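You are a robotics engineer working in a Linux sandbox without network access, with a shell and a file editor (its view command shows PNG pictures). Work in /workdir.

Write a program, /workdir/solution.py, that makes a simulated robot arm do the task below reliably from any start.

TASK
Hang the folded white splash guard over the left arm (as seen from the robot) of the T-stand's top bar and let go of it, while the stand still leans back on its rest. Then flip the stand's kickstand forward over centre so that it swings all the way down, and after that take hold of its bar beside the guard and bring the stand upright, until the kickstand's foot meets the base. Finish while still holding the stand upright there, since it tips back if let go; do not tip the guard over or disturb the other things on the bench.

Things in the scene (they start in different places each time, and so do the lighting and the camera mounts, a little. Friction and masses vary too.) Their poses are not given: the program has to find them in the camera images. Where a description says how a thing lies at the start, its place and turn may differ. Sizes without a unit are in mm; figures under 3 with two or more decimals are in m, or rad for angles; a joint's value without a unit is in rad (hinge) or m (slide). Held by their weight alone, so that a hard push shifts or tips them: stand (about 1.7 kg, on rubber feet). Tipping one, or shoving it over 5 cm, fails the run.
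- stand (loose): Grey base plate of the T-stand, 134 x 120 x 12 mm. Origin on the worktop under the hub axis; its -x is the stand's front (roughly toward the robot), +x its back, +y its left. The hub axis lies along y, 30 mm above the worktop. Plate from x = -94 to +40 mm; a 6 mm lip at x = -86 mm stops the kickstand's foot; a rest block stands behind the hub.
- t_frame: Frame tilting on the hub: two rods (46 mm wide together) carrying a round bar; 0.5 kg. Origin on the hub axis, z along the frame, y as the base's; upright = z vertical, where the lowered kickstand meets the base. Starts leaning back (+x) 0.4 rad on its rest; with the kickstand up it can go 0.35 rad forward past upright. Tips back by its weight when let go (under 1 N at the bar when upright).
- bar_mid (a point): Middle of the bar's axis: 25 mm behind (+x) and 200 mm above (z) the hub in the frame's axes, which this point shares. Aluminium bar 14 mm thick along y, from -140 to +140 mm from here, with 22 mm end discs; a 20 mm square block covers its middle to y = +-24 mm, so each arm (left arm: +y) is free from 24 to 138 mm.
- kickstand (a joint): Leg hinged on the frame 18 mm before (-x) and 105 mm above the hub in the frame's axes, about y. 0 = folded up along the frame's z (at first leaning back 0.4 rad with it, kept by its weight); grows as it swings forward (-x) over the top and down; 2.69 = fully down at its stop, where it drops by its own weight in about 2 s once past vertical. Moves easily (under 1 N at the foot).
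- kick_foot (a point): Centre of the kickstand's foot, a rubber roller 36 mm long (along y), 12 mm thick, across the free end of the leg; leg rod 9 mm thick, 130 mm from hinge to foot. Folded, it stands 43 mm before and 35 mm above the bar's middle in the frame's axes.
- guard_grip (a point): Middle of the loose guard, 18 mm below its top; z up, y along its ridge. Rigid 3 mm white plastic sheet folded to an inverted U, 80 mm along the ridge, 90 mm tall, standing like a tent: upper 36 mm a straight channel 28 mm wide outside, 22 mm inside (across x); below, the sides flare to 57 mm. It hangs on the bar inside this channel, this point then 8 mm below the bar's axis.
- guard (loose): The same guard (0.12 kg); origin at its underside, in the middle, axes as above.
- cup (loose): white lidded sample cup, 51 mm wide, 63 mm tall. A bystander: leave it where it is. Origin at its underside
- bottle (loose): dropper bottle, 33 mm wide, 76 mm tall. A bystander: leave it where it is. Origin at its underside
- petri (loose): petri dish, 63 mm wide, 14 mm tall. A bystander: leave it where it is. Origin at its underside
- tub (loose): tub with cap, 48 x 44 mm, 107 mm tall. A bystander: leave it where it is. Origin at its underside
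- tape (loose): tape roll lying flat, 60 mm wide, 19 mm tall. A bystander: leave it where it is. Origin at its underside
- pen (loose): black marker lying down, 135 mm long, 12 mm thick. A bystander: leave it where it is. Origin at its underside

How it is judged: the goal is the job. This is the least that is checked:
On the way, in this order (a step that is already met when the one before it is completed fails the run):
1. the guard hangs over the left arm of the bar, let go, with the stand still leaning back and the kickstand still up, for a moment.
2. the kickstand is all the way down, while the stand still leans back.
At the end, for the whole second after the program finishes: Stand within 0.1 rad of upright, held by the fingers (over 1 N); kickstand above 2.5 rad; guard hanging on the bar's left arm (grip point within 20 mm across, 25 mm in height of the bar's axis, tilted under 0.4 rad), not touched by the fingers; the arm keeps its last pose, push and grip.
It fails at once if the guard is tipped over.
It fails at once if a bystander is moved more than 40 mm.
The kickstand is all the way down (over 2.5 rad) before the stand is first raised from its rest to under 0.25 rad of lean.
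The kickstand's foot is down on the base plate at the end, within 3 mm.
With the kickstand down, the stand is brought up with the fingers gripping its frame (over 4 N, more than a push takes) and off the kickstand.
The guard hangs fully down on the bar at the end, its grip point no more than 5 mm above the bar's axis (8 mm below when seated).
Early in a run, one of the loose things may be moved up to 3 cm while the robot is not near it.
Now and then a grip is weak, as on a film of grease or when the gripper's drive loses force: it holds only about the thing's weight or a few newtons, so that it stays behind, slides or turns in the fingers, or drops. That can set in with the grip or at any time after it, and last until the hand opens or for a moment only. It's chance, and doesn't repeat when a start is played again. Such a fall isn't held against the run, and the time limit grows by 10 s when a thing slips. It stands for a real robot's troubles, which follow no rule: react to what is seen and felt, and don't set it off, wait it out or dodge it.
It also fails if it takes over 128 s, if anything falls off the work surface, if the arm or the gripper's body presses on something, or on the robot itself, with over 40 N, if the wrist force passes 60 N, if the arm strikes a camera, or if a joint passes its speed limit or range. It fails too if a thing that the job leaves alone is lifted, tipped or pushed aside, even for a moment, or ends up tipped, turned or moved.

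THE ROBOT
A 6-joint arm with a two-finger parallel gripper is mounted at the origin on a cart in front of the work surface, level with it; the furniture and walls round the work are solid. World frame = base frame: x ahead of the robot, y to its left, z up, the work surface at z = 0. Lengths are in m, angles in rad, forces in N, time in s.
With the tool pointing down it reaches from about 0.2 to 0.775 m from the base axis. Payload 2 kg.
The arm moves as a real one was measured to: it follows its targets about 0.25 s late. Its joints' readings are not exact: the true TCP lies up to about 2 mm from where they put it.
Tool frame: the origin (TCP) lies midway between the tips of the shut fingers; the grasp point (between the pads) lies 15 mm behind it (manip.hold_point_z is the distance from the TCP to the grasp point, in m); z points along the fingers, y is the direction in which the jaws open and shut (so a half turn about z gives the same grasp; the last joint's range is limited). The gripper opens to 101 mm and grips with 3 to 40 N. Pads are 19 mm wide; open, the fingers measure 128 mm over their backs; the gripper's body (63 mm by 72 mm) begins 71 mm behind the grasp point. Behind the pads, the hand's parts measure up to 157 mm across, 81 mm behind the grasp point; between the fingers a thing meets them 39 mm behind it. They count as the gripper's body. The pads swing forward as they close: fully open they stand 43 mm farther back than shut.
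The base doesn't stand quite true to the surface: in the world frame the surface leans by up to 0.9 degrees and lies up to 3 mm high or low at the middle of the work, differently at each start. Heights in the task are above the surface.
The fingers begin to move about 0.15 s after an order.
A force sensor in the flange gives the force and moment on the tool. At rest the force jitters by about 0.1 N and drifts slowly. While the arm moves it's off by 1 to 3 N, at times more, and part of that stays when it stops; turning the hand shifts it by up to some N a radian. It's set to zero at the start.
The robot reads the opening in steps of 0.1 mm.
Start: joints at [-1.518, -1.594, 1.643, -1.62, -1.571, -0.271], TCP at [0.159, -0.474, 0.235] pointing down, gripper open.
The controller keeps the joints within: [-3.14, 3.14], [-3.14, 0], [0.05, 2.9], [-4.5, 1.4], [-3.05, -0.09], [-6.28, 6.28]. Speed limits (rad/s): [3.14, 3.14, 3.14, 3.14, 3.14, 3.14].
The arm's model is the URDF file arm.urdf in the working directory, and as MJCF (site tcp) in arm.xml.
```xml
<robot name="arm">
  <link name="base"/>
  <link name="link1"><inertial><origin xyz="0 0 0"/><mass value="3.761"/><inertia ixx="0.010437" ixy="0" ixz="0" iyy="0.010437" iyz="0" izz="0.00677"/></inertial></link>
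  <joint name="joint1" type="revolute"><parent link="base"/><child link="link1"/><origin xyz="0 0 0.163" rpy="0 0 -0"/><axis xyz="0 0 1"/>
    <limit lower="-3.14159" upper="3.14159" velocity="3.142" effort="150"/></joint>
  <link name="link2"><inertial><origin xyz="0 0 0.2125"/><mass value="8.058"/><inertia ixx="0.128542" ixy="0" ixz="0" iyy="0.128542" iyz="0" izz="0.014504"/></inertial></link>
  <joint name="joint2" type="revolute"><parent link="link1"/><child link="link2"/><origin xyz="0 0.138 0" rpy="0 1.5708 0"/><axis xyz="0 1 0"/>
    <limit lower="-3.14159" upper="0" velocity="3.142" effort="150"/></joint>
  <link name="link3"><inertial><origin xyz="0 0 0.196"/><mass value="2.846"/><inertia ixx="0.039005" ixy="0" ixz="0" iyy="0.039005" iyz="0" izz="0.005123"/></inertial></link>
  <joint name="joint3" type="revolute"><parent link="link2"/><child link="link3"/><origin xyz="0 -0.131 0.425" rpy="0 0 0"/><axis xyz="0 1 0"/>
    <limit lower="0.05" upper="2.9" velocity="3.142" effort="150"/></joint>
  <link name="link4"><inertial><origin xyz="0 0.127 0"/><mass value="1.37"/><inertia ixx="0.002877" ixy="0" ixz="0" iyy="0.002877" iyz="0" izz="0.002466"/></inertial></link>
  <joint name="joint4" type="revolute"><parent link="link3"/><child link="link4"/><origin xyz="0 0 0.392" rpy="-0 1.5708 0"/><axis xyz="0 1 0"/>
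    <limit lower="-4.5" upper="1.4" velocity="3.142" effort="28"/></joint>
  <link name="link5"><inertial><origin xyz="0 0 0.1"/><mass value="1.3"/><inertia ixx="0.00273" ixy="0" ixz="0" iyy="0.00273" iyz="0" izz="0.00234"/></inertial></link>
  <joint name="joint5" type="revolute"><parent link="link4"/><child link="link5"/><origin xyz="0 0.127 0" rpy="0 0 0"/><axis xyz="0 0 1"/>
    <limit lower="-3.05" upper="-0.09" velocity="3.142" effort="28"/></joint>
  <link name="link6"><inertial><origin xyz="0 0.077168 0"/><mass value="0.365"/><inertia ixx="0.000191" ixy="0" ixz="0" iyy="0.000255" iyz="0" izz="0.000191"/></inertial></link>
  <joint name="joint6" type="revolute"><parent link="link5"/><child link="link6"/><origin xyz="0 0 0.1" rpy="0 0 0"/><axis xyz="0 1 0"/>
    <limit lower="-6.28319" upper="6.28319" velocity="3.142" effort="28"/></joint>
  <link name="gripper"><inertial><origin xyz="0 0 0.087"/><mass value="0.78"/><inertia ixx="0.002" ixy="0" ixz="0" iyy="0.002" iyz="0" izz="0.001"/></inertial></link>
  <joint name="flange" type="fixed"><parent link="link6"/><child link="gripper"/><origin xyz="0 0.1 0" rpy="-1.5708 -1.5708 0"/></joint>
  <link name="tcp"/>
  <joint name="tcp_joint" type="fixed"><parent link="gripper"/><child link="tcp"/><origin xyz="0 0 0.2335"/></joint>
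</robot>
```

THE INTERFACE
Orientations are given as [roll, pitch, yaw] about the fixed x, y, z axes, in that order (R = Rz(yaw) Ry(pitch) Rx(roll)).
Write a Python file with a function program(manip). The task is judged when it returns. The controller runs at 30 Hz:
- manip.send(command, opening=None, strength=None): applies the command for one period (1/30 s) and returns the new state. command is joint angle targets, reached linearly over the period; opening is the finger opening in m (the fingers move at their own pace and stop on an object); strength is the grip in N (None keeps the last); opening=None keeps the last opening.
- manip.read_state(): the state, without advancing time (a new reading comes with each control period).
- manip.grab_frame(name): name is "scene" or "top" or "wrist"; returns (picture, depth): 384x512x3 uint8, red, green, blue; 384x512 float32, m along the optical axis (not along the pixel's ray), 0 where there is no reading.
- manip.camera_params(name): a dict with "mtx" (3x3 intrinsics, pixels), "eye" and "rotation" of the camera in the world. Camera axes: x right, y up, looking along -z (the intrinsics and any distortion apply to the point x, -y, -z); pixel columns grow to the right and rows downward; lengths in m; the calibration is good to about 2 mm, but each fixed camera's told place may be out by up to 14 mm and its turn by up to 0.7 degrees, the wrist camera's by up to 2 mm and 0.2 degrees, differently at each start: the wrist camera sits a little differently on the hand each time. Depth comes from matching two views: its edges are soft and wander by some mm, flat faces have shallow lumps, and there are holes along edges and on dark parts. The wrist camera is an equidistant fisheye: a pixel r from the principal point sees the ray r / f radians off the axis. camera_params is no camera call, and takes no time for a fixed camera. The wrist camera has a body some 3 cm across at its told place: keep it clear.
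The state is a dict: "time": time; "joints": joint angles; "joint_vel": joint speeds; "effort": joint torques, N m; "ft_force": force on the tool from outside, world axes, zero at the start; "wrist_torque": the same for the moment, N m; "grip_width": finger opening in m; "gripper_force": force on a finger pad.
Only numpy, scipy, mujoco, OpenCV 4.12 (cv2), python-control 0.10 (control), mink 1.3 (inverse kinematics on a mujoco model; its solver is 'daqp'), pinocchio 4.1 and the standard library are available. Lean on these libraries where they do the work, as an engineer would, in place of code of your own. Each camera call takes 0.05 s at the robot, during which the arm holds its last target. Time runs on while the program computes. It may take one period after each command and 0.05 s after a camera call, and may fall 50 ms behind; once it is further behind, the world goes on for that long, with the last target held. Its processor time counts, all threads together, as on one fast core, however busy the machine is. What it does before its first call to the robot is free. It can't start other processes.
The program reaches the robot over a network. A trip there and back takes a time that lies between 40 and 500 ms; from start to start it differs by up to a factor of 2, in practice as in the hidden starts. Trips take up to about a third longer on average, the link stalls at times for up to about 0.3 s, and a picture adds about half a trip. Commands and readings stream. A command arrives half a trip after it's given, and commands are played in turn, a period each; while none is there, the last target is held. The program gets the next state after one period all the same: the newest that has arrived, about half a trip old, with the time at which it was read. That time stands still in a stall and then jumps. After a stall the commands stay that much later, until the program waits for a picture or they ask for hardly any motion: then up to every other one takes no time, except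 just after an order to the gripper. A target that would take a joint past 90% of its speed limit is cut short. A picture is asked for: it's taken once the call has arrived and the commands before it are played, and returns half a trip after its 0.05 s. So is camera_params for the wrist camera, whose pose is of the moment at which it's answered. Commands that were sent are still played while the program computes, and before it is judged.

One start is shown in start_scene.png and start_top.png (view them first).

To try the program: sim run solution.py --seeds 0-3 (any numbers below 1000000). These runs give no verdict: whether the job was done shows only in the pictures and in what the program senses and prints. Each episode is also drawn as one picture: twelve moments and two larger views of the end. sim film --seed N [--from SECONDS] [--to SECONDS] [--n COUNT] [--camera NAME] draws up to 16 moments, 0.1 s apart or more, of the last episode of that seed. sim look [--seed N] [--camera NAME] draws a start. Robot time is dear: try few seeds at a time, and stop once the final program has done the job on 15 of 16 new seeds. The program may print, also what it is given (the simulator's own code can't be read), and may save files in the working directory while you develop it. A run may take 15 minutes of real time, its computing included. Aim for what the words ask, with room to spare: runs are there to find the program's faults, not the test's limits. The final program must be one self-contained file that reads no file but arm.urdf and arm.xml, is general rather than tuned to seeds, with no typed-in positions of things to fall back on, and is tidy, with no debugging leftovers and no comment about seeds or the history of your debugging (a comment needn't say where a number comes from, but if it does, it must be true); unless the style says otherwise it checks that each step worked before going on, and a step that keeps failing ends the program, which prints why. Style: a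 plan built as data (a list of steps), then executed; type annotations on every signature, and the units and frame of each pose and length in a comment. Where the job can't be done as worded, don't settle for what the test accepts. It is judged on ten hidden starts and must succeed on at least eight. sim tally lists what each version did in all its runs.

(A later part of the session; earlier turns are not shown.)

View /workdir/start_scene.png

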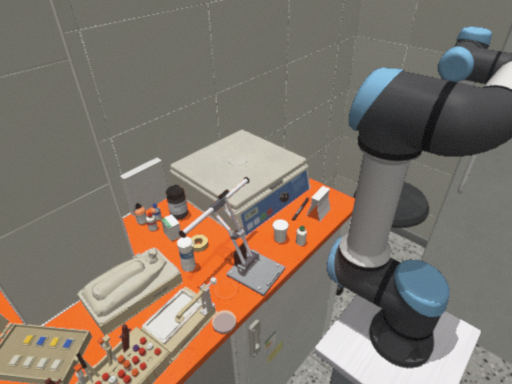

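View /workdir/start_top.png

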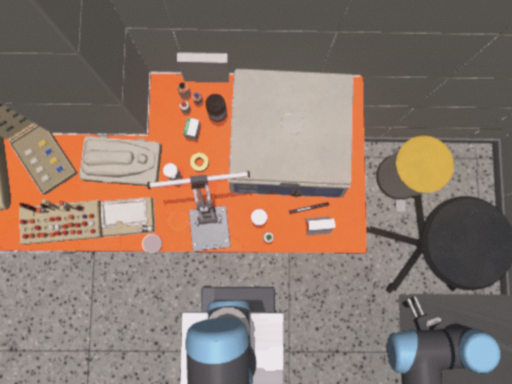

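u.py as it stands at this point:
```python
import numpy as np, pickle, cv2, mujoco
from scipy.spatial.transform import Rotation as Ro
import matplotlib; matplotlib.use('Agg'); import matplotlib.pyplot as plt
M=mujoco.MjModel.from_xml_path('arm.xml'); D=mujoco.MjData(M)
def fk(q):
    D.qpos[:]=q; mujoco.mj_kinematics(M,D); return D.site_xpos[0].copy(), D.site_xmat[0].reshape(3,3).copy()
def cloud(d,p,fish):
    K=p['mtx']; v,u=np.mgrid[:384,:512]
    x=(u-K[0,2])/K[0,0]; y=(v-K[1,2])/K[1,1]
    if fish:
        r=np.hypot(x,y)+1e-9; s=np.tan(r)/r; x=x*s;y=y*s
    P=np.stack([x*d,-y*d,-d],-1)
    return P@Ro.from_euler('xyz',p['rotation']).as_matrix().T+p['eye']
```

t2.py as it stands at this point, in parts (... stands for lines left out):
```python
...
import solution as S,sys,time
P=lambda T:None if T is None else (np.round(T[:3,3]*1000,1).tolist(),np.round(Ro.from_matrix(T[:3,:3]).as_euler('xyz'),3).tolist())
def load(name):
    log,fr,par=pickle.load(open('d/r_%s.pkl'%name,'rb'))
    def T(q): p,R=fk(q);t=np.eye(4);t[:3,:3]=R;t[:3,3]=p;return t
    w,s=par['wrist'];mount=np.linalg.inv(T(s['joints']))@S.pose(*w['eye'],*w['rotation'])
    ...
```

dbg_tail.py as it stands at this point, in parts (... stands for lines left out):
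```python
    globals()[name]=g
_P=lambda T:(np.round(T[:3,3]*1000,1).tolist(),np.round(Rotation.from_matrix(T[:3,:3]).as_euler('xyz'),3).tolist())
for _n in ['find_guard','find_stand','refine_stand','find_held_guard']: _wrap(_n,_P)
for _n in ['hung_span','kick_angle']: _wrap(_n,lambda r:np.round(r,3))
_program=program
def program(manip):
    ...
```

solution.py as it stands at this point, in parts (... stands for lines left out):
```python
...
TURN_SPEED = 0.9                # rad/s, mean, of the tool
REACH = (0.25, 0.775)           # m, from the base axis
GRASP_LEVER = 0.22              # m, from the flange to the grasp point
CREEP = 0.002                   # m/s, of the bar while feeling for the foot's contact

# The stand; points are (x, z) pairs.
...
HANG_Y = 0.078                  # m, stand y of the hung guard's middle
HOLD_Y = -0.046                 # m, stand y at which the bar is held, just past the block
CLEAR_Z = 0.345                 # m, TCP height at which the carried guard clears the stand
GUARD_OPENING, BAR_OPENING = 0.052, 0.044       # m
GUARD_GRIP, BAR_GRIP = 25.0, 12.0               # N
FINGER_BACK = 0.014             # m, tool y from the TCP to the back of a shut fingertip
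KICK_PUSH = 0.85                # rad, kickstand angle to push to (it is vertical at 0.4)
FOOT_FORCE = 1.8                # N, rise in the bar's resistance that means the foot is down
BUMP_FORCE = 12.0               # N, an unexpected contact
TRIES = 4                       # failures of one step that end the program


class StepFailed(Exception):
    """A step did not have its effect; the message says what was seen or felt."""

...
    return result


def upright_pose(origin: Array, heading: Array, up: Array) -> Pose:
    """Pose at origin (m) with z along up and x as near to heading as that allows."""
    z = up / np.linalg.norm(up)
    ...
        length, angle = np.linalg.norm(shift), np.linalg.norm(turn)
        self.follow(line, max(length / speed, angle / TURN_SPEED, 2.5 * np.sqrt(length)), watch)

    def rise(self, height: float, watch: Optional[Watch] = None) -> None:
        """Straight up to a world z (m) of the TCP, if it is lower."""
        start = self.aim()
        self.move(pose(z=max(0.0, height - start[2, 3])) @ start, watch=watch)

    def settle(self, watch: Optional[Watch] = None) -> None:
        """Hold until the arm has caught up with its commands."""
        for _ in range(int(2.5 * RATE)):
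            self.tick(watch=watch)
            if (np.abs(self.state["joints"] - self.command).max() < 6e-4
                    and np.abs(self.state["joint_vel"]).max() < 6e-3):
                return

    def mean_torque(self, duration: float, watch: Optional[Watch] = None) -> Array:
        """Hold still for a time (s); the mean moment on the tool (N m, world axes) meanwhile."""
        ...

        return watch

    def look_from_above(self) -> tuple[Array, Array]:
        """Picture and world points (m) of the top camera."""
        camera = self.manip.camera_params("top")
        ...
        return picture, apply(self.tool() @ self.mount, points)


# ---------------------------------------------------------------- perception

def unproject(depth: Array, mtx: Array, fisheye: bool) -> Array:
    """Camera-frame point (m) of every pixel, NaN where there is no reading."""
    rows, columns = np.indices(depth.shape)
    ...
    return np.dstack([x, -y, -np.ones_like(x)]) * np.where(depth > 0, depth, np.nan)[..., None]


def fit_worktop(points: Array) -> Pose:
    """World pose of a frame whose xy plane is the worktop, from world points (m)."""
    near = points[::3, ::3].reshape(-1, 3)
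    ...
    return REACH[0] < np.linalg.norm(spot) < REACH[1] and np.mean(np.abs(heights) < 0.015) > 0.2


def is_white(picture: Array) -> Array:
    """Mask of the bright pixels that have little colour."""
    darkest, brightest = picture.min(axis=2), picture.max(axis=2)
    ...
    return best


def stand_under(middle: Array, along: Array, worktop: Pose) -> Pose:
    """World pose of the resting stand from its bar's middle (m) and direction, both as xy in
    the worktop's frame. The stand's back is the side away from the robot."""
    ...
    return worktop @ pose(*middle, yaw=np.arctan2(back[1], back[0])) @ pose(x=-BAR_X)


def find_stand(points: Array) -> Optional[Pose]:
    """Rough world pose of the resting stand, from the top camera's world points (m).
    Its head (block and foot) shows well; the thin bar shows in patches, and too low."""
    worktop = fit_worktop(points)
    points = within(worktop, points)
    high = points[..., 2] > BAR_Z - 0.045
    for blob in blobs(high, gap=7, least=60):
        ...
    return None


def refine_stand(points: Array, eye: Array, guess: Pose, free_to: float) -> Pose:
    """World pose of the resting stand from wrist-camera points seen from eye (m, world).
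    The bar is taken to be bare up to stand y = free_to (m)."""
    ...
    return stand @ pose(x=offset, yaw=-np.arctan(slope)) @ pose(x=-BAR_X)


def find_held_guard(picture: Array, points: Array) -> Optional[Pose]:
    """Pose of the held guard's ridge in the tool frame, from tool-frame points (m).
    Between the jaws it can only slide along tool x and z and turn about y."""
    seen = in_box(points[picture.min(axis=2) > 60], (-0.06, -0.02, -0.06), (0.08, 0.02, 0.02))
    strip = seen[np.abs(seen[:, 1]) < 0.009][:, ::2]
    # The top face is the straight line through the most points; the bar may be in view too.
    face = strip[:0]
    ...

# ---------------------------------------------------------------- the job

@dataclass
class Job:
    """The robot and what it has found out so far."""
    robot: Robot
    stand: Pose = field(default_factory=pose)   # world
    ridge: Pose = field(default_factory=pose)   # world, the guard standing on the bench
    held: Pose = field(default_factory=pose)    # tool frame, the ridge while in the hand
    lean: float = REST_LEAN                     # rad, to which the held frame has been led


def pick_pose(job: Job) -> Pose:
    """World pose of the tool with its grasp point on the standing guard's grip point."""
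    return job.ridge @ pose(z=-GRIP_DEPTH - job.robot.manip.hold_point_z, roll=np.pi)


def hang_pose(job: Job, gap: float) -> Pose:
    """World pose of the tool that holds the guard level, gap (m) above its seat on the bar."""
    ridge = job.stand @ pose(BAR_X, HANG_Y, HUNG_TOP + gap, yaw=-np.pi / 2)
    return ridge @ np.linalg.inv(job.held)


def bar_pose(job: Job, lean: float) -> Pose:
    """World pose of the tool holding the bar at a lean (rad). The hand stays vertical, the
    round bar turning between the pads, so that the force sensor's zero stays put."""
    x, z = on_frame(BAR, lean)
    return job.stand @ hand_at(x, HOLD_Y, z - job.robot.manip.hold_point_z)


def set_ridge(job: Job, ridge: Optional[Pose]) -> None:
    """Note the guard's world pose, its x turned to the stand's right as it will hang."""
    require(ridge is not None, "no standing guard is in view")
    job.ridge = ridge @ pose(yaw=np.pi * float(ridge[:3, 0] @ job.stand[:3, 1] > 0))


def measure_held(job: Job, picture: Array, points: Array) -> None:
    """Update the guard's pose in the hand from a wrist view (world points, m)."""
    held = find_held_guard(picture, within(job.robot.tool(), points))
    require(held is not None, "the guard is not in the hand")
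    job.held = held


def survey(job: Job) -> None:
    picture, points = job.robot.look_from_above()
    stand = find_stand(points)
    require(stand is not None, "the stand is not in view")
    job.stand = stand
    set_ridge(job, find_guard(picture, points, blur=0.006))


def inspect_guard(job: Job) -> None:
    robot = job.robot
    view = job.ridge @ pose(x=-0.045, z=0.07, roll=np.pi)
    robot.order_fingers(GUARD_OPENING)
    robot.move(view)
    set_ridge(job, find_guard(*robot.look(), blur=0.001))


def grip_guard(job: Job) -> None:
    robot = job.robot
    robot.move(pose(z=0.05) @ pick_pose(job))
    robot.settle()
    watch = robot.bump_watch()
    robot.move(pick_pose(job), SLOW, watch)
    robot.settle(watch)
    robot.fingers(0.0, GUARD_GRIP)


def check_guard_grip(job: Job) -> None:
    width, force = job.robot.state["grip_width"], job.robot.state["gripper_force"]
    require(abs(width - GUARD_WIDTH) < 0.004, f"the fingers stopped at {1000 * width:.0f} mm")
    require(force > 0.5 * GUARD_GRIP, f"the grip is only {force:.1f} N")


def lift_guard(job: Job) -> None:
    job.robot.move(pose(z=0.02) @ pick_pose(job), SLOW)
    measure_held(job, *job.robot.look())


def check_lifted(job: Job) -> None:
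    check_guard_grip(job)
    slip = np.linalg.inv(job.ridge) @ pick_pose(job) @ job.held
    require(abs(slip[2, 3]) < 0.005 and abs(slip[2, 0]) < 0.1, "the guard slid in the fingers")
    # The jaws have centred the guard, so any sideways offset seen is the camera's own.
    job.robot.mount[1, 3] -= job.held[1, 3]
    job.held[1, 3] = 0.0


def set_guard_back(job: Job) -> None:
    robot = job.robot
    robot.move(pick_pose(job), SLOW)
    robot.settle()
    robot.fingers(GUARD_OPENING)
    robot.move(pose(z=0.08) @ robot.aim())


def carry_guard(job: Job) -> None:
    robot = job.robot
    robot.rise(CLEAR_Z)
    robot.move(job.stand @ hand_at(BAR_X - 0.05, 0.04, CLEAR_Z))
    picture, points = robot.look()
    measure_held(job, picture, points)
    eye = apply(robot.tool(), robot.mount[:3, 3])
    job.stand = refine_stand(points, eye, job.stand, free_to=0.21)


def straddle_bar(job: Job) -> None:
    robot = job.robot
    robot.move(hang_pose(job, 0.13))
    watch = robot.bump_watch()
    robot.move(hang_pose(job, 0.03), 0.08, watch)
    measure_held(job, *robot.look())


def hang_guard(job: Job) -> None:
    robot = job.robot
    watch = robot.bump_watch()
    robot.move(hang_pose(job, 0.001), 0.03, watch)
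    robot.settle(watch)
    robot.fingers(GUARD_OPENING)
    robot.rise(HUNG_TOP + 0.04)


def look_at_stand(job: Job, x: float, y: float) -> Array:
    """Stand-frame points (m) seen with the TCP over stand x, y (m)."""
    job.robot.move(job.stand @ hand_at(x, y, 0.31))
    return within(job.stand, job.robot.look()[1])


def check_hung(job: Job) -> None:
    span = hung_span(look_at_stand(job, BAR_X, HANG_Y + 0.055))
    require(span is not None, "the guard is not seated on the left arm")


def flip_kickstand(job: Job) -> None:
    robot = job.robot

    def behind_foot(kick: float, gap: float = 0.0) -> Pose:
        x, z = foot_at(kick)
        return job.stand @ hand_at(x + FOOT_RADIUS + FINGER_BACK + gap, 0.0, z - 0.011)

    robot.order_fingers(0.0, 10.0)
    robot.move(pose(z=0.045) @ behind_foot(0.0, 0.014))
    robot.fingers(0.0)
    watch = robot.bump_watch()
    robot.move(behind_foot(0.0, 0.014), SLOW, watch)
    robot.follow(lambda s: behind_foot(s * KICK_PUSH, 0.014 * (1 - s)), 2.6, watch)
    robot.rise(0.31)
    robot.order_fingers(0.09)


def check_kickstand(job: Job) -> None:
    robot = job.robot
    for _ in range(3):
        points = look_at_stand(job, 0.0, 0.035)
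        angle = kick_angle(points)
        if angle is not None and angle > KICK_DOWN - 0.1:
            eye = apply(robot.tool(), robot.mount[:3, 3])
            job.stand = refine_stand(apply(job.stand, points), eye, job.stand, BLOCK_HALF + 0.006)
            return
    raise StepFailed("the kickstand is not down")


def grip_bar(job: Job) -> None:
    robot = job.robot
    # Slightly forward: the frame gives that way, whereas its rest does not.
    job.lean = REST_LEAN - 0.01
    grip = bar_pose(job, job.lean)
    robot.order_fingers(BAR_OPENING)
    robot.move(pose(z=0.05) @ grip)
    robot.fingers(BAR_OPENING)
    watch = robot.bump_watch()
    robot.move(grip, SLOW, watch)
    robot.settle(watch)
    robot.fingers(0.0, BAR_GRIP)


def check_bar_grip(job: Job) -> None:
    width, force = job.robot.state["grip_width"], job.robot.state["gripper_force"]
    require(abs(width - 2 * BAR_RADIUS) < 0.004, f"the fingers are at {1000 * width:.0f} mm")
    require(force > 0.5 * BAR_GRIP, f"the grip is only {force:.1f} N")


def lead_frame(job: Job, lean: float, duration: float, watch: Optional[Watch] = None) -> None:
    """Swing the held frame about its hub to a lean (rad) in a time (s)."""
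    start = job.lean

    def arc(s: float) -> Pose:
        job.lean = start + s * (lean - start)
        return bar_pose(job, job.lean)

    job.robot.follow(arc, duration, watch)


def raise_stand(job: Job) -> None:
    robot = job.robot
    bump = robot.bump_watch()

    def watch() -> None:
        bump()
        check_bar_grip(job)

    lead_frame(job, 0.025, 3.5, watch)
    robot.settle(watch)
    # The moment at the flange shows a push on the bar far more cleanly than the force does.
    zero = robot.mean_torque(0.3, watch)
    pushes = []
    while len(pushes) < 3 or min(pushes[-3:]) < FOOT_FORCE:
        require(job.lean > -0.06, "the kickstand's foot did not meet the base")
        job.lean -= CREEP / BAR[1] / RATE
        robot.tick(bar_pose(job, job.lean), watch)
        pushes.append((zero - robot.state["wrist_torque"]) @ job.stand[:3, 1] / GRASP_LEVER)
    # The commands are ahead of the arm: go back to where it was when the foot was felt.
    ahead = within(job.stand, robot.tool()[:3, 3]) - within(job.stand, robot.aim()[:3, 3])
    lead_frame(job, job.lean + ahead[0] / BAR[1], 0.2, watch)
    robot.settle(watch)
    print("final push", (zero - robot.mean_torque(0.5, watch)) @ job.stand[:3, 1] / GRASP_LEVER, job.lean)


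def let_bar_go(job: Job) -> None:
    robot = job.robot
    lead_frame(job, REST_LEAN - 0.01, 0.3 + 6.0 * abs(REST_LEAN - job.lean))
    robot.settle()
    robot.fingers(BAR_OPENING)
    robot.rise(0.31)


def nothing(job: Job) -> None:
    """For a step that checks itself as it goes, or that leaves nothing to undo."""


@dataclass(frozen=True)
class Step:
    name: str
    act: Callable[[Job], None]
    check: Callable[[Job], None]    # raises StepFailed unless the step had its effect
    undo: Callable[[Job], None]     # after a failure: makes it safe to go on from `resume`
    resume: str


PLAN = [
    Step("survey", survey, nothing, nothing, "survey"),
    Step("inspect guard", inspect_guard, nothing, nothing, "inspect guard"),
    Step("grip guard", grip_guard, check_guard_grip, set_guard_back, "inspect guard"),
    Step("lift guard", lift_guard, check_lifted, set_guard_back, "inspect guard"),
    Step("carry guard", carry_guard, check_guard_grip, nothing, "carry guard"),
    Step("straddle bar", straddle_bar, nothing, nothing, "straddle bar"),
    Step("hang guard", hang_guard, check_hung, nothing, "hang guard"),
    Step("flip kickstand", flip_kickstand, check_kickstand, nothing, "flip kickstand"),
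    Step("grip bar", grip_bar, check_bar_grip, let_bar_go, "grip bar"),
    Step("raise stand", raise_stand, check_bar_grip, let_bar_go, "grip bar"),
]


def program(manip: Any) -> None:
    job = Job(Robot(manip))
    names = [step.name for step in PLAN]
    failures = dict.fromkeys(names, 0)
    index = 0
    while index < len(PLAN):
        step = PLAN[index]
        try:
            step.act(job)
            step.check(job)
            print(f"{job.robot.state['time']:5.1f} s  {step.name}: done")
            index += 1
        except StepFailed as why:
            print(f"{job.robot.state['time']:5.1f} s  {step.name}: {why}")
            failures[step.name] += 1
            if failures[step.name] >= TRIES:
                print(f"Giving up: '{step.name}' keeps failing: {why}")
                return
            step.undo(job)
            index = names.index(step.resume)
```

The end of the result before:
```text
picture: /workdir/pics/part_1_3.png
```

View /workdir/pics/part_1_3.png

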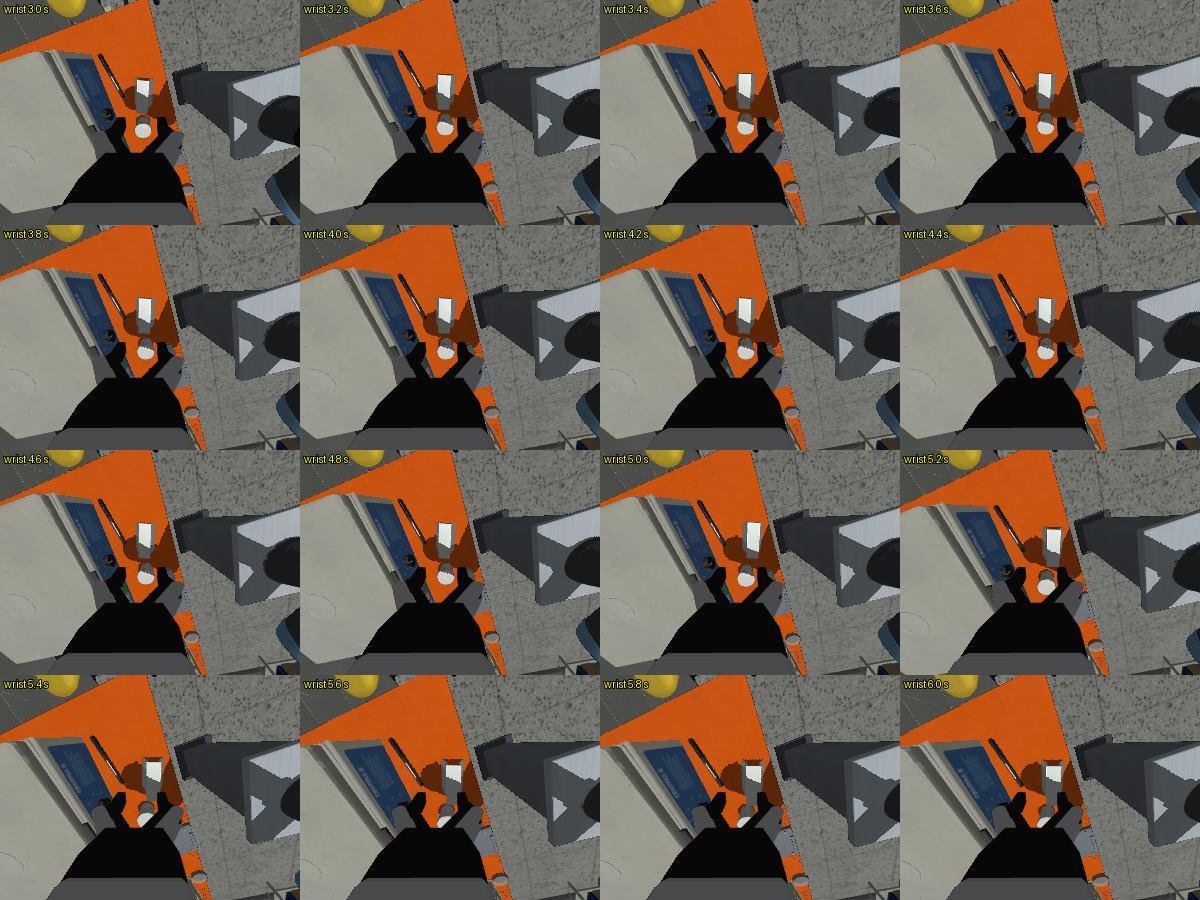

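```bash
cd /workdir; python - <<'E'
s=open('solution.py').read()
def rep(a,b,new):
    global s
    i=s.index(a); j=s.index(b,i); s=s[:i]+new+s[j:]
rep('class StepFailed','class StepFailed','''@dataclass(frozen=True)
class View:
    """One picture with depth."""
    picture: Array      # RGB
    points: Array       # m, world: one per pixel, NaN where there is no reading
    eye: Array          # m, world


''')
rep('    def look_from_above','# ---------------------------------------------------------------- perception','''    def look_from_above(self) -> View:
        """The top camera's view."""
        told = self.manip.camera_params("top")
        return make_view(*self.manip.grab_frame("top"), told["mtx"],
                         pose(*told["eye"], *told["rotation"]), fisheye=False)

    def look(self) -> View:
        """The wrist camera's view, once the arm is still."""
        self.settle()
        frame = self.manip.grab_frame("wrist")
        self.tick()
        return make_view(*frame, self.wrist_mtx, self.tool() @ self.mount, fisheye=True)


''')
rep('def unproject(','def fit_worktop','''def make_view(picture: Array, depth: Array, mtx: Array, camera: Pose, fisheye: bool) -> View:
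    """Turn depth (m along the axis) into world points, given the camera's world pose."""
    rows, columns = np.indices(depth.shape)
    x, y = (columns - mtx[0, 2]) / mtx[0, 0], (rows - mtx[1, 2]) / mtx[1, 1]
    if fisheye:
        angle = np.maximum(np.hypot(x, y), 1e-9)
        x, y = x * np.tan(angle) / angle, y * np.tan(angle) / angle
    points = np.dstack([x, -y, -np.ones_like(x)]) * np.where(depth > 0, depth, np.nan)[..., None]
    return View(picture, apply(camera, points), camera[:3, 3])


''')
rep('def is_white','def stand_under','''def find_guard(view: View, blur: float) -> Optional[Pose]:
    """World pose of the standing guard's ridge; blur (m) is how soft the camera's depth is."""
    worktop = fit_worktop(view.points)
    points = within(worktop, view.points)
    level = np.abs(points[..., 2] - GUARD_HEIGHT) < 0.004 + 2.5 * blur
    expected = (GUARD_LENGTH - 2 * blur, GUARD_WIDTH - blur / 2, GUARD_HEIGHT - blur / 2)
    best, least_misfit = None, 3.5
    for blob in blobs(level & (view.picture.max(axis=2) > 60), gap=2, least=40):
        top = blob & (points[..., 2] > np.percentile(points[blob, 2], 80) - 0.002 - 2 * blur)
        ridge, size = fit_patch(points[top])
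        colour = np.percentile(view.picture[top], 75, axis=0)
        tint = 1 - colour.min() / colour.max()
        misfit = np.hypot(np.linalg.norm(np.append(size, ridge[2, 3]) - expected) / (0.002 + blur),
                          tint / 0.07)
        if misfit < least_misfit and on_bench(points, ridge[:2, 3]):
            best, least_misfit = worktop @ ridge, misfit
    return best


''')
s=s.replace('''def find_stand(points: Array) -> Optional[Pose]:
    """Rough world pose of the resting stand, from the top camera's world points (m).''','''def find_stand(view: View) -> Optional[Pose]:
    """Rough world pose of the resting stand, from the top camera.''').replace('''too low."""
    worktop = fit_worktop(points)
    points = within(worktop, points)''','''too low."""
    worktop = fit_worktop(view.points)
    points = within(worktop, view.points)''')
rep('def refine_stand(','def find_held_guard','''def bar_axis(view: View, frame: Pose, skin: Array) -> Array:
    """Points on the bar's axis behind points on its visible skin (all m, in frame)."""
    rays = skin - within(frame, view.eye)
    return skin + 0.85 * BAR_RADIUS * rays / np.linalg.norm(rays, axis=1, keepdims=True)


def refine_stand(view: View, guess: Pose) -> Pose:
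    """World pose of the resting stand from a wrist view of its bare bar and middle block."""
    worktop = fit_worktop(view.points)
    near = in_box(within(guess, view.points), (BAR_X - 0.08, -0.2, BAR_Z - 0.03),
                  (BAR_X + 0.08, 0.2, BAR_Z + 0.04))
    near = within(worktop, apply(guess, near))
    top = near[np.abs(near[:, 2] - BAR_Z - BAR_RADIUS) < 0.005]
    require(len(top) > 200, "the bar is not in view")
    axis = bar_axis(view, worktop, top)
    stand = stand_under(*fit_line(axis[:, :2]), worktop)
    block = in_box(within(stand, apply(worktop, near)),
                   (BAR_X - 0.012, -np.inf, BAR_Z + BAR_RADIUS + 0.0025),
                   (BAR_X + 0.012, np.inf, BAR_Z + 0.017))[:, 1]
    require(len(block) > 60, "the bar's middle block is not in view")
    ends = np.percentile(block[np.abs(block - np.median(block)) < BLOCK_HALF + 0.004], [3, 97])
    require(np.ptp(ends) > 1.4 * BLOCK_HALF, "the bar's middle block is partly hidden")
    stand = stand @ pose(y=ends.mean())
    bare = within(stand, apply(worktop, axis))
    bare = bare[(np.abs(bare[:, 0] - BAR_X) < 0.012) & (np.abs(bare[:, 1]) > BLOCK_HALF + 0.004)]
    require(len(bare) > 150 and np.ptp(bare[:, 1]) > 0.12, "too little of the bar is in view")
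    slope, offset = np.polyfit(bare[:, 1], bare[:, 0], 1)
    return stand @ pose(x=offset, yaw=-np.arctan(slope)) @ pose(x=-BAR_X)


def bar_offset(view: View, stand: Pose) -> Optional[float]:
    """How far (m, stand x) the bar just right of the block lies from where stand puts it."""
    skin = in_box(within(stand, view.points), (BAR_X - 0.04, HOLD_Y - 0.035, BAR_Z + 0.001),
                  (BAR_X + 0.04, -BLOCK_HALF - 0.008, BAR_Z + 0.012))
    return float(np.median(bar_axis(view, stand, skin)[:, 0]) - BAR_X) if len(skin) > 60 else None


''')
s=s.replace('''def find_held_guard(picture: Array, points: Array) -> Optional[Pose]:
    """Pose of the held guard's ridge in the tool frame, from tool-frame points (m).''','''def find_held_guard(view: View, tool: Pose) -> Optional[Pose]:
    """Pose of the held guard's ridge in the tool frame, given the tool's world pose.''').replace('''    seen = in_box(points[picture.min(axis=2) > 60], (-0.06, -0.02, -0.06), (0.08, 0.02, 0.02))
''','''    seen = in_box(within(tool, view.points[view.picture.min(axis=2) > 60]),
                  (-0.06, -0.02, -0.06), (0.08, 0.02, 0.02))
''')
rep('@dataclass\nclass Job','def program(','''@dataclass
class Job:
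    """The robot and what it has found out so far."""
    robot: Robot
    view: Optional[View] = None                 # the wrist camera's latest
    stand: Pose = field(default_factory=pose)   # world
    ridge: Pose = field(default_factory=pose)   # world, the guard standing on the bench
    held: Pose = field(default_factory=pose)    # tool frame, the ridge while in the hand
    lean: float = REST_LEAN                     # rad, to which the held frame has been led


def look(job: Job) -> View:
    job.view = job.robot.look()
    return job.view


def nothing(job: Job) -> None:
    """For a step that checks itself as it goes, or that leaves nothing to undo."""


def check_grip(job: Job, width: float, strength: float) -> None:
    """The fingers must be shut on something this wide (m) with about this force (N)."""
    opening, force = job.robot.state["grip_width"], job.robot.state["gripper_force"]
    require(abs(opening - width) < 0.004, f"the fingers are {1000 * opening:.0f} mm apart")
    require(force > 0.5 * strength, f"the grip is only {force:.1f} N")


# Picking up the guard.

def pick_pose(job: Job, height: float = 0.0) -> Pose:
    """World pose of the tool with its grasp point a height (m) over the guard's grip point."""
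    return job.ridge @ pose(z=height - GRIP_DEPTH - job.robot.manip.hold_point_z, roll=np.pi)


def place_pose(job: Job, ridge: Pose, gap: float) -> Pose:
    """World pose of the upright tool that holds the guard a gap (m) over a world ridge pose.
    If the guard has turned in the fingers, the gap is that of its lower end."""
    droop = abs(job.held[2, 0]) * GUARD_LENGTH / 2
    return ridge @ pose(z=gap + droop, roll=np.pi) @ pose(*-job.held[:3, 3])


def note_ridge(job: Job, ridge: Optional[Pose], heading: Array) -> None:
    """Keep the guard's world pose, taking the end toward heading (world) as its +x."""
    require(ridge is not None, "no standing guard is in view")
    job.ridge = ridge @ pose(yaw=np.pi * float(ridge[:3, 0] @ heading < 0))


def survey(job: Job) -> None:
    view = job.robot.look_from_above()
    stand = find_stand(view)
    require(stand is not None, "the stand is not in view")
    job.stand = stand
    note_ridge(job, find_guard(view, blur=0.006), -stand[:3, 1])


def park(job: Job) -> None:
    job.robot.rise(TRAVEL_Z)
    job.robot.move(at_height(job.robot.home, TRAVEL_Z))


def inspect_guard(job: Job) -> None:
    robot = job.robot
    viewpoint = pick_pose(job, 0.11) @ pose(x=-0.04)
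    robot.order_fingers(GUARD_OPENING)
    robot.travel(viewpoint)
    note_ridge(job, find_guard(look(job), blur=0.001), job.ridge[:3, 0])


def approach_guard(job: Job) -> None:
    job.robot.move(pick_pose(job, 0.04), 0.1)


def check_guard_in_place(job: Job) -> None:
    before = job.ridge
    note_ridge(job, find_guard(look(job), blur=0.001), before[:3, 0])
    change = np.linalg.inv(before) @ job.ridge
    require(np.linalg.norm(change[:3, 3]) < 0.005 and abs(change[1, 0]) < 0.08,
            "the guard has moved")


def grip_guard(job: Job) -> None:
    robot = job.robot
    watch = robot.bump_watch()
    robot.move(pick_pose(job), SLOW, watch)
    robot.settle(watch)
    robot.fingers(0.0, GUARD_GRIP)


def check_guard_grip(job: Job) -> None:
    check_grip(job, GUARD_WIDTH, GUARD_GRIP)


def see_held_guard(job: Job) -> bool:
    """Look at the hand; note how the guard sits in it, if it is there."""
    held = find_held_guard(look(job), job.robot.tool())
    if held is None or abs(job.robot.state["grip_width"] - GUARD_WIDTH) > 0.004:
        return False
    job.held = held
    return True


def check_guard_held(job: Job, slide: float = 0.015) -> None:
    """The guard must be in the hand, level, and within slide (m) of where it was gripped."""
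    require(see_held_guard(job), "the guard is not in the hand")
    check_guard_grip(job)
    slip = np.linalg.inv(job.ridge) @ pick_pose(job) @ job.held
    require(abs(slip[2, 3]) < slide and abs(slip[2, 0]) < 0.15, "the guard slid in the fingers")


def lift_guard(job: Job) -> None:
    job.robot.move(pick_pose(job, 0.02), SLOW)


def check_lifted(job: Job) -> None:
    check_guard_held(job, slide=0.004)
    # The jaws have centred the guard, so any sideways offset seen is the camera's own.
    job.robot.mount[1, 3] -= job.held[1, 3]
    job.held[1, 3] = 0.0


def set_guard_back(job: Job) -> None:
    """Stand the guard where it was picked up, if it is still in the hand, and let go."""
    robot = job.robot
    if abs(robot.state["grip_width"] - GUARD_WIDTH) < 0.004:
        if robot.aim()[2, 3] > pick_pose(job, 0.04)[2, 3]:
            robot.travel(pick_pose(job, 0.04), CLEAR_Z)
        if see_held_guard(job):
            robot.move(place_pose(job, job.ridge, 0.001), SLOW)
            robot.settle()
    robot.fingers(GUARD_OPENING)
    robot.rise(pick_pose(job, 0.11)[2, 3])


# Hanging it on the bar.

def hang_pose(job: Job, gap: float) -> Pose:
    """World pose of the tool that holds the guard a gap (m) over its seat on the left arm."""
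    return place_pose(job, job.stand @ pose(BAR_X, HANG_Y, HUNG_TOP, yaw=-np.pi / 2), gap)


def carry_guard(job: Job) -> None:
    # In front of the bar, so that the camera sees it past the guard.
    viewpoint = job.stand @ hand_at(BAR_X - 0.06, 0.03, CLEAR_Z)
    job.robot.travel(viewpoint, viewpoint[2, 3], lambda: check_guard_grip(job))


def locate_stand(job: Job) -> None:
    job.stand = refine_stand(job.view, job.stand)


def straddle_bar(job: Job) -> None:
    robot = job.robot
    robot.move(hang_pose(job, 0.125))
    robot.move(hang_pose(job, 0.03), 0.08, robot.bump_watch())
    see_held_guard(job)


def check_straddling(job: Job) -> None:
    offset = bar_offset(job.view, job.stand)
    require(offset is not None and abs(offset) < 0.005, "the bar is not under the guard")


def lift_clear(job: Job) -> None:
    job.robot.rise(CLEAR_Z)


def hang_guard(job: Job) -> None:
    robot = job.robot
    watch = robot.bump_watch()
    robot.move(hang_pose(job, 0.001), 0.03, watch)
    robot.settle(watch)


def release_guard(job: Job) -> None:
    job.robot.fingers(GUARD_OPENING)
    job.robot.rise(HUNG_TOP + 0.04)


def look_at_stand(job: Job, x: float, y: float) -> Array:
    """Stand-frame points (m) seen with the TCP over stand x, y (m)."""
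    job.robot.move(job.stand @ hand_at(x, y, TRAVEL_Z))
    return within(job.stand, look(job).points)


def check_hung(job: Job) -> None:
    require(any(hung_span(look_at_stand(job, BAR_X, HANG_Y + 0.055)) is not None
                for _ in range(2)), "the guard is not seated on the left arm")


# The kickstand.

def flip_kickstand(job: Job) -> None:
    robot = job.robot

    def behind_foot(kick: float, gap: float) -> Pose:
        """World pose of the shut fingertips a gap (m) behind the foot at an angle (rad)."""
        x, z = foot_at(kick)
        return job.stand @ hand_at(x + FOOT_RADIUS + FINGER_BACK + gap, 0.0, z - 0.011)

    robot.order_fingers(0.0, BAR_GRIP)
    robot.move(pose(z=0.05) @ behind_foot(0.0, 0.014))
    robot.fingers(0.0)
    watch = robot.bump_watch()
    robot.move(behind_foot(0.0, 0.014), SLOW, watch)
    robot.follow(lambda s: behind_foot(s * KICK_PUSH, 0.014 * (1 - s)), 2.6, watch)
    robot.rise(TRAVEL_Z)
    robot.order_fingers(BAR_OPENING)


def check_kickstand(job: Job) -> None:
    angles = (kick_angle(look_at_stand(job, 0.0, 0.035)) for _ in range(5))
    require(any(angle is not None and angle > KICK_DOWN - 0.1 for angle in angles),
            "the kickstand is not down")


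# Raising the stand.

def bar_pose(job: Job, lean: float) -> Pose:
    """World pose of the tool holding the bar at a lean (rad). The hand stays vertical, the
    round bar turning between the pads, so that the force sensor's zero stays put."""
    x, z = on_frame(BAR, lean)
    return job.stand @ hand_at(x, HOLD_Y, z - job.robot.manip.hold_point_z)


def centre_on_bar(job: Job) -> None:
    job.lean = REST_LEAN
    job.robot.order_fingers(BAR_OPENING)
    job.robot.move(pose(z=0.055) @ bar_pose(job, REST_LEAN))
    offset = bar_offset(look(job), job.stand)
    require(offset is not None, "the bar is not under the hand")
    job.stand = job.stand @ pose(x=offset)
    require(abs(offset) < 0.006, "the bar has moved")


def grip_bar(job: Job) -> None:
    robot = job.robot
    watch = robot.bump_watch()
    robot.move(bar_pose(job, REST_LEAN), SLOW, watch)
    robot.settle(watch)
    robot.fingers(0.0, BAR_GRIP)


def check_bar_grip(job: Job) -> None:
    check_grip(job, 2 * BAR_RADIUS, BAR_GRIP)


def lead_frame(job: Job, lean: float, duration: float, watch: Optional[Watch] = None) -> None:
    """Swing the held frame about its hub to a lean (rad) in a time (s)."""
    start = job.lean

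    def arc(s: float) -> Pose:
        job.lean = start + s * (lean - start)
        return bar_pose(job, job.lean)

    job.robot.follow(arc, duration, watch)


def raise_stand(job: Job) -> None:
    robot = job.robot
    bump = robot.bump_watch()

    def watch() -> None:
        bump()
        check_bar_grip(job)

    lead_frame(job, 0.02, 3.5, watch)
    robot.settle(watch)
    # The moment at the flange shows a push on the bar far more cleanly than the force does.
    zero = robot.mean_torque(0.3, watch)
    pushes = []
    while len(pushes) < 3 or min(pushes[-3:]) < FOOT_FORCE:
        require(job.lean > -0.06, "the kickstand's foot did not meet the base")
        job.lean -= CREEP / BAR[1] / RATE
        robot.tick(bar_pose(job, job.lean), watch)
        pushes.append((zero - robot.state["wrist_torque"]) @ job.stand[:3, 1] / GRASP_LEVER)
    # The commands are ahead of the arm. Taking half of that back leaves the foot lightly loaded.
    ahead = (robot.tool()[:3, 3] - robot.aim()[:3, 3]) @ job.stand[:3, 0]
    lead_frame(job, job.lean + ahead / 2 / BAR[1], 0.2, watch)
    robot.settle(watch)
    print("final push", (zero - robot.mean_torque(0.5, watch)) @ job.stand[:3, 1] / GRASP_LEVER, job.lean)


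def let_bar_go(job: Job) -> None:
    """Lay the frame back on its rest, open the fingers and withdraw."""
    robot = job.robot
    if job.lean < REST_LEAN:
        lead_frame(job, REST_LEAN, 0.3 + 7.0 * (REST_LEAN - job.lean))
    robot.settle()
    robot.fingers(BAR_OPENING)
    robot.rise(BAR_Z + 0.045)


@dataclass(frozen=True)
class Step:
    name: str
    act: Callable[[Job], Any]
    check: Callable[[Job], Any]     # raises StepFailed unless the step had its effect
    undo: Callable[[Job], Any]      # after a failure: makes it safe to go on from `resume`
    resume: str


PLAN = [
    Step("survey", survey, nothing, park, "survey"),
    Step("inspect guard", inspect_guard, nothing, park, "survey"),
    Step("approach guard", approach_guard, check_guard_in_place, nothing, "inspect guard"),
    Step("grip guard", grip_guard, check_guard_grip, set_guard_back, "inspect guard"),
    Step("lift guard", lift_guard, check_lifted, set_guard_back, "inspect guard"),
    Step("carry guard", carry_guard, check_guard_held, set_guard_back, "inspect guard"),
    Step("locate stand", locate_stand, nothing, look, "locate stand"),
    Step("straddle bar", straddle_bar, check_straddling, lift_clear, "carry guard"),
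    Step("hang guard", hang_guard, nothing, lift_clear, "carry guard"),
    Step("release guard", release_guard, check_hung, park, "survey"),
    Step("flip kickstand", flip_kickstand, check_kickstand, lift_clear, "flip kickstand"),
    Step("centre on bar", centre_on_bar, nothing, nothing, "centre on bar"),
    Step("grip bar", grip_bar, check_bar_grip, let_bar_go, "centre on bar"),
    Step("raise stand", raise_stand, check_bar_grip, let_bar_go, "centre on bar"),
]


''')
rep('    def rise(','    def settle','''    def rise(self, height: float, watch: Optional[Watch] = None) -> None:
        """Straight up to a world z (m) of the TCP, if it is lower."""
        if self.aim()[2, 3] < height:
            self.move(at_height(self.aim(), height), watch=watch)

    def travel(self, target: Pose, height: float = TRAVEL_Z, watch: Optional[Watch] = None) -> None:
        """To a world pose; unless it is close by, over the top at a world z (m) of the TCP."""
        if np.linalg.norm(target[:2, 3] - self.aim()[:2, 3]) > 0.08:
            self.rise(height, watch)
            self.move(at_height(target, height), watch=watch)
        self.move(target, watch=watch)

''')
s=s.replace('def upright_pose(','''def at_height(frame: Pose, z: float) -> Pose:
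    """The same world pose, moved up or down to a world z (m)."""
    return pose(z=z - frame[2, 3]) @ frame


def upright_pose(''')
s=s.replace("CLEAR_Z = ","TRAVEL_Z = 0.31                 # m, TCP height at which the empty hand clears the stand\nCLEAR_Z = ")
s=s.replace("CREEP = 0.002 ","CREEP = 0.0015").replace("FOOT_FORCE = 1.8","FOOT_FORCE = 1.5").replace("GUARD_OPENING, BAR_OPENING = 0.052","GUARD_OPENING, BAR_OPENING = 0.056")
open('solution.py','w').write(s)
E
sed -i "s/\['hung_span','kick_angle'\]: _wrap(_n,lambda r:np.round(r,3))/['hung_span','kick_angle','bar_offset']: _wrap(_n,lambda r:np.round(r,4))/" dbg_tail.py
cat > t2.py <<'E'
from u import *
import solution as S,sys,time,glob
P=lambda T:None if T is None else (np.round(T[:3,3]*1000,1).tolist(),np.round(Ro.from_matrix(T[:3,:3]).as_euler('xyz'),3).tolist())
def load(name):
    log,fr,par=pickle.load(open('d/r_%s.pkl'%name,'rb'))
    def T(q): p,R=fk(q);t=np.eye(4);t[:3,:3]=R;t[:3,3]=p;return t
    w,s=par['wrist'];mount=np.linalg.inv(T(s['joints']))@S.pose(*w['eye'],*w['rotation'])
    out=[]
    for n,im,d,k in fr:
        if n=='top':
            p=par['top'][0];out.append((S.make_view(im,d,p['mtx'],S.pose(*p['eye'],*p['rotation']),False),None))
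        else:
            t=T(log[min(k,len(log)-1)][2]['joints']);out.append((S.make_view(im,d,w['mtx'],t@mount,True),t))
    return out
if __name__=='__main__':
  for f in sorted(glob.glob('d/r_*.pkl')):
    V=load(f[4:-4]);st=S.find_stand(V[0][0]);print(f,P(st),P(S.find_guard(V[0][0],.006)),P(S.find_guard(V[1][0],.001)))
    if len(V)>5:
        st=S.refine_stand(V[3][0],st);print('   ',P(st),[S.bar_offset(v,st) for v,t in V[3:]])
E
python t2.py;  cat solution.py dbg_tail.py > dbg.py; time sim run dbg.py --seeds 2,3,6,7
```

```text
d/r_349298.pkl ([463.4, -7.6, -11.5], [0.009, 0.0, -0.104]) ([413.3, -328.7, 71.2], [-0.009, 0.0, 3.067]) ([434.4, -344.6, 86.8], [0.011, -0.002, 0.057])
    ([459.8, -4.6, 1.2], [0.012, -0.0, -0.111]) [-0.00037774124128113484, -0.0013091483606232218, None, -0.0008659742636392131]
d/r_353525.pkl ([436.8, 29.4, 5.2], [-0.004, -0.008, 0.037]) ([414.3, -228.9, 93.1], [-0.008, 0.001, 1.243]) ([417.0, -218.5, 88.0], [-0.016, -0.009, 1.201])
d/r_357449.pkl ([459.8, 56.6, 3.2], [0.011, -0.005, -0.17]) ([423.9, -283.1, 87.0], [-0.002, 0.012, -2.267]) None
d/r_384785.pkl ([453.6, 77.3, -7.9], [-0.002, 0.01, -0.193]) ([408.9, -355.8, 79.1], [0.005, -0.009, 2.67]) ([427.3, -366.7, 94.7], [0.007, -0.005, 2.7])
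    ([463.1, 71.7, 2.5], [-0.003, 0.005, -0.176]) [-0.0005126699586854855, -0.0012678102357934207, None, 4.002943949722726e-05]
d/r_386289.pkl ([449.2, 170.8, 4.0], [0.009, 0.011, 0.186]) ([396.6, -295.0, 82.0], [0.002, -0.015, 2.504]) ([403.7, -311.1, 94.1], [0.008, -0.008, 2.473])
    ([460.2, 153.1, 3.1], [0.003, 0.009, 0.165]) [-0.00013923576527082038, -0.00031068282648072376, None, 0.007559272022963914]
seed 2: ran (52.94 s)
  peaks (forces smoothed over 0.04 s; joint_speed as a share of its limit): {'wrist_N': 6.95, 'joint_speed': 0.41}
  printed:
        find_stand ([459.8, 56.6, 3.2], [0.011, -0.005, -0.17])
        find_guard ([423.9, -283.1, 87.0], [-0.002, 0.012, -2.267])
      0.0 s  survey: done
        find_guard ([412.3, -290.9, 87.7], [0.004, -0.008, 0.851])
      5.6 s  inspect guard: done
        find_guard ([412.6, -291.7, 87.9], [0.004, -0.009, 0.85])
      7.6 s  approach guard: done
     10.1 s  grip guard: done
        find_held_guard ([-1.7, -0.6, -33.1], [3.142, 0.001, 0.0])
     11.7 s  lift guard: done
        find_held_guard ([-1.4, -0.1, -33.1], [3.142, 0.0, 0.0])
     16.0 s  carry guard: done
        refine_stand ([454.9, 78.7, 0.5], [0.01, -0.002, -0.18])
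     16.0 s  locate stand: done
        find_held_guard ([-1.6, -0.2, -33.1], [3.142, -0.0, 0.0])
        bar_offset -0.002
     19.3 s  straddle bar: done
     21.0 s  hang guard: done
        hung_span [0.039 0.117]
     24.3 s  release guard: done
        kick_angle 2.6615
     31.4 s  flip kickstand: done
        bar_offset -0.0006
     33.5 s  centre on bar: done
     36.2 s  grip bar: done
    final push 1.9055564486431884 -0.01921302489501068
     51.4 s  raise stand: done
    d/r_357449.pkl
seed 3: ran (55.78 s)
  peaks (forces smoothed over 0.04 s; joint_speed as a share of its limit): {'wrist_N': 6.79, 'joint_speed': 0.46}
  printed:
        find_stand ([436.8, 29.4, 5.2], [-0.004, -0.008, 0.037])
        find_guard ([414.3, -228.9, 93.1], [-0.008, 0.001, 1.243])
      0.0 s  survey: done
        find_guard ([397.4, -217.3, 87.6], [-0.017, -0.009, 1.197])
      5.8 s  inspect guard: done
        find_guard ([396.9, -218.3, 87.8], [-0.017, -0.01, 1.198])
      8.2 s  approach guard: done
     10.8 s  grip guard: done
        find_held_guard ([-1.7, -0.9, -33.0], [3.142, -0.0, 0.0])
     12.7 s  lift guard: done
        find_held_guard ([-1.8, 0.2, -33.0], [3.142, -0.001, 0.0])
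     17.1 s  carry guard: done
        refine_stand ([436.3, 44.2, -1.1], [0.004, -0.019, 0.025])
     17.1 s  locate stand: done
        find_held_guard ([-1.8, 0.1, -33.0], [3.142, -0.0, 0.0])
        bar_offset -0.0014
     20.6 s  straddle bar: done
     22.4 s  hang guard: done
        hung_span [0.039 0.114]
     26.1 s  release guard: done
        kick_angle 2.6679
     33.4 s  flip kickstand: done
        bar_offset -0.0003
     35.9 s  centre on bar: done
     38.8 s  grip bar: done
    final push 2.5006965470218034 -0.01981116807453821
     54.1 s  raise stand: done
    d/r_353525.pkl
seed 6: ran (57.04 s, 0.05 s of it while the program computed)
  peaks (forces smoothed over 0.04 s; joint_speed as a share of its limit): {'wrist_N': 6.96, 'joint_speed': 0.46}
  printed:
        find_stand ([453.4, 64.9, 10.5], [-0.002, 0.003, -0.06])
        find_guard ([418.9, -272.1, 97.7], [-0.002, -0.003, -2.08])
      0.0 s  survey: done
        find_guard ([399.9, -280.8, 96.7], [-0.007, -0.002, -2.041])
      6.0 s  inspect guard: done
        find_guard ([399.3, -282.3, 96.7], [-0.008, -0.003, -2.046])
      8.5 s  approach guard: done
     11.1 s  grip guard: done
        find_held_guard ([-2.3, -0.2, -32.9], [3.142, -0.0, 0.0])
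     13.1 s  lift guard: done
        find_held_guard ([-2.7, -0.1, -32.9], [3.142, 0.0, 0.0])
     17.9 s  carry guard: done
        refine_stand ([453.0, 61.5, 7.0], [0.003, 0.007, -0.057])
     17.9 s  locate stand: done
        find_held_guard ([-2.4, -0.1, -32.8], [3.142, 0.0, 0.0])
        bar_offset -0.0013
     21.5 s  straddle bar: done
     23.4 s  hang guard: done
        hung_span [0.039 0.114]
     27.2 s  release guard: done
        kick_angle 2.672
     34.4 s  flip kickstand: done
        bar_offset -0.0001
     37.0 s  centre on bar: done
     40.0 s  grip bar: done
    final push 2.3728450830958043 -0.019782744780404857
     55.4 s  raise stand: done
    d/r_369124.pkl
seed 7: ran (57.31 s, 0.12 s of it while the program computed)
  peaks (forces smoothed over 0.04 s; joint_speed as a share of its limit): {'wrist_N': 7.29, 'joint_speed': 0.38}
  printed:
        find_stand ([467.6, 108.9, 4.5], [0.012, -0.015, -0.113])
        find_guard ([438.0, -181.4, 85.1], [-0.017, 0.01, 2.693])
      0.0 s  survey: done
        find_guard ([433.4, -179.6, 91.1], [-0.013, 0.0, 2.6])
      6.0 s  inspect guard: done
        find_guard ([434.6, -179.4, 91.3], [-0.013, -0.0, 2.603])
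      8.3 s  approach guard: done
     11.0 s  grip guard: done
        find_held_guard ([-1.9, -1.2, -33.0], [3.142, -0.001, 0.0])
     13.2 s  lift guard: done
        find_held_guard ([-2.0, 0.0, -33.0], [3.142, 0.0, 0.0])
     18.2 s  carry guard: done
        refine_stand ([486.4, 118.4, 4.5], [0.015, -0.008, -0.118])
     18.2 s  locate stand: done
        find_held_guard ([-2.2, -0.0, -32.9], [3.142, 0.003, 0.0])
        bar_offset -0.0012
     21.7 s  straddle bar: done
     23.5 s  hang guard: done
        hung_span [0.039 0.117]
     27.3 s  release guard: done
        kick_angle 2.6691
     34.5 s  flip kickstand: done
        bar_offset -0.0002
     37.1 s  centre on bar: done
     40.0 s  grip bar: done
    final push 2.042303734140074 -0.021908796799132494
     55.6 s  raise stand: done
    d/r_357159.pkl
seed 2 drawn, picture: /workdir/pics/film_12_2.png
seed 3 drawn, picture: /workdir/pics/film_12_3.png
seed 6 drawn, picture: /workdir/pics/film_12_6.png
seed 7 drawn, picture: /workdir/pics/film_12_7.png
4 run

real	4m7.790s
user	0m0.066s
sys	0m0.020s
```

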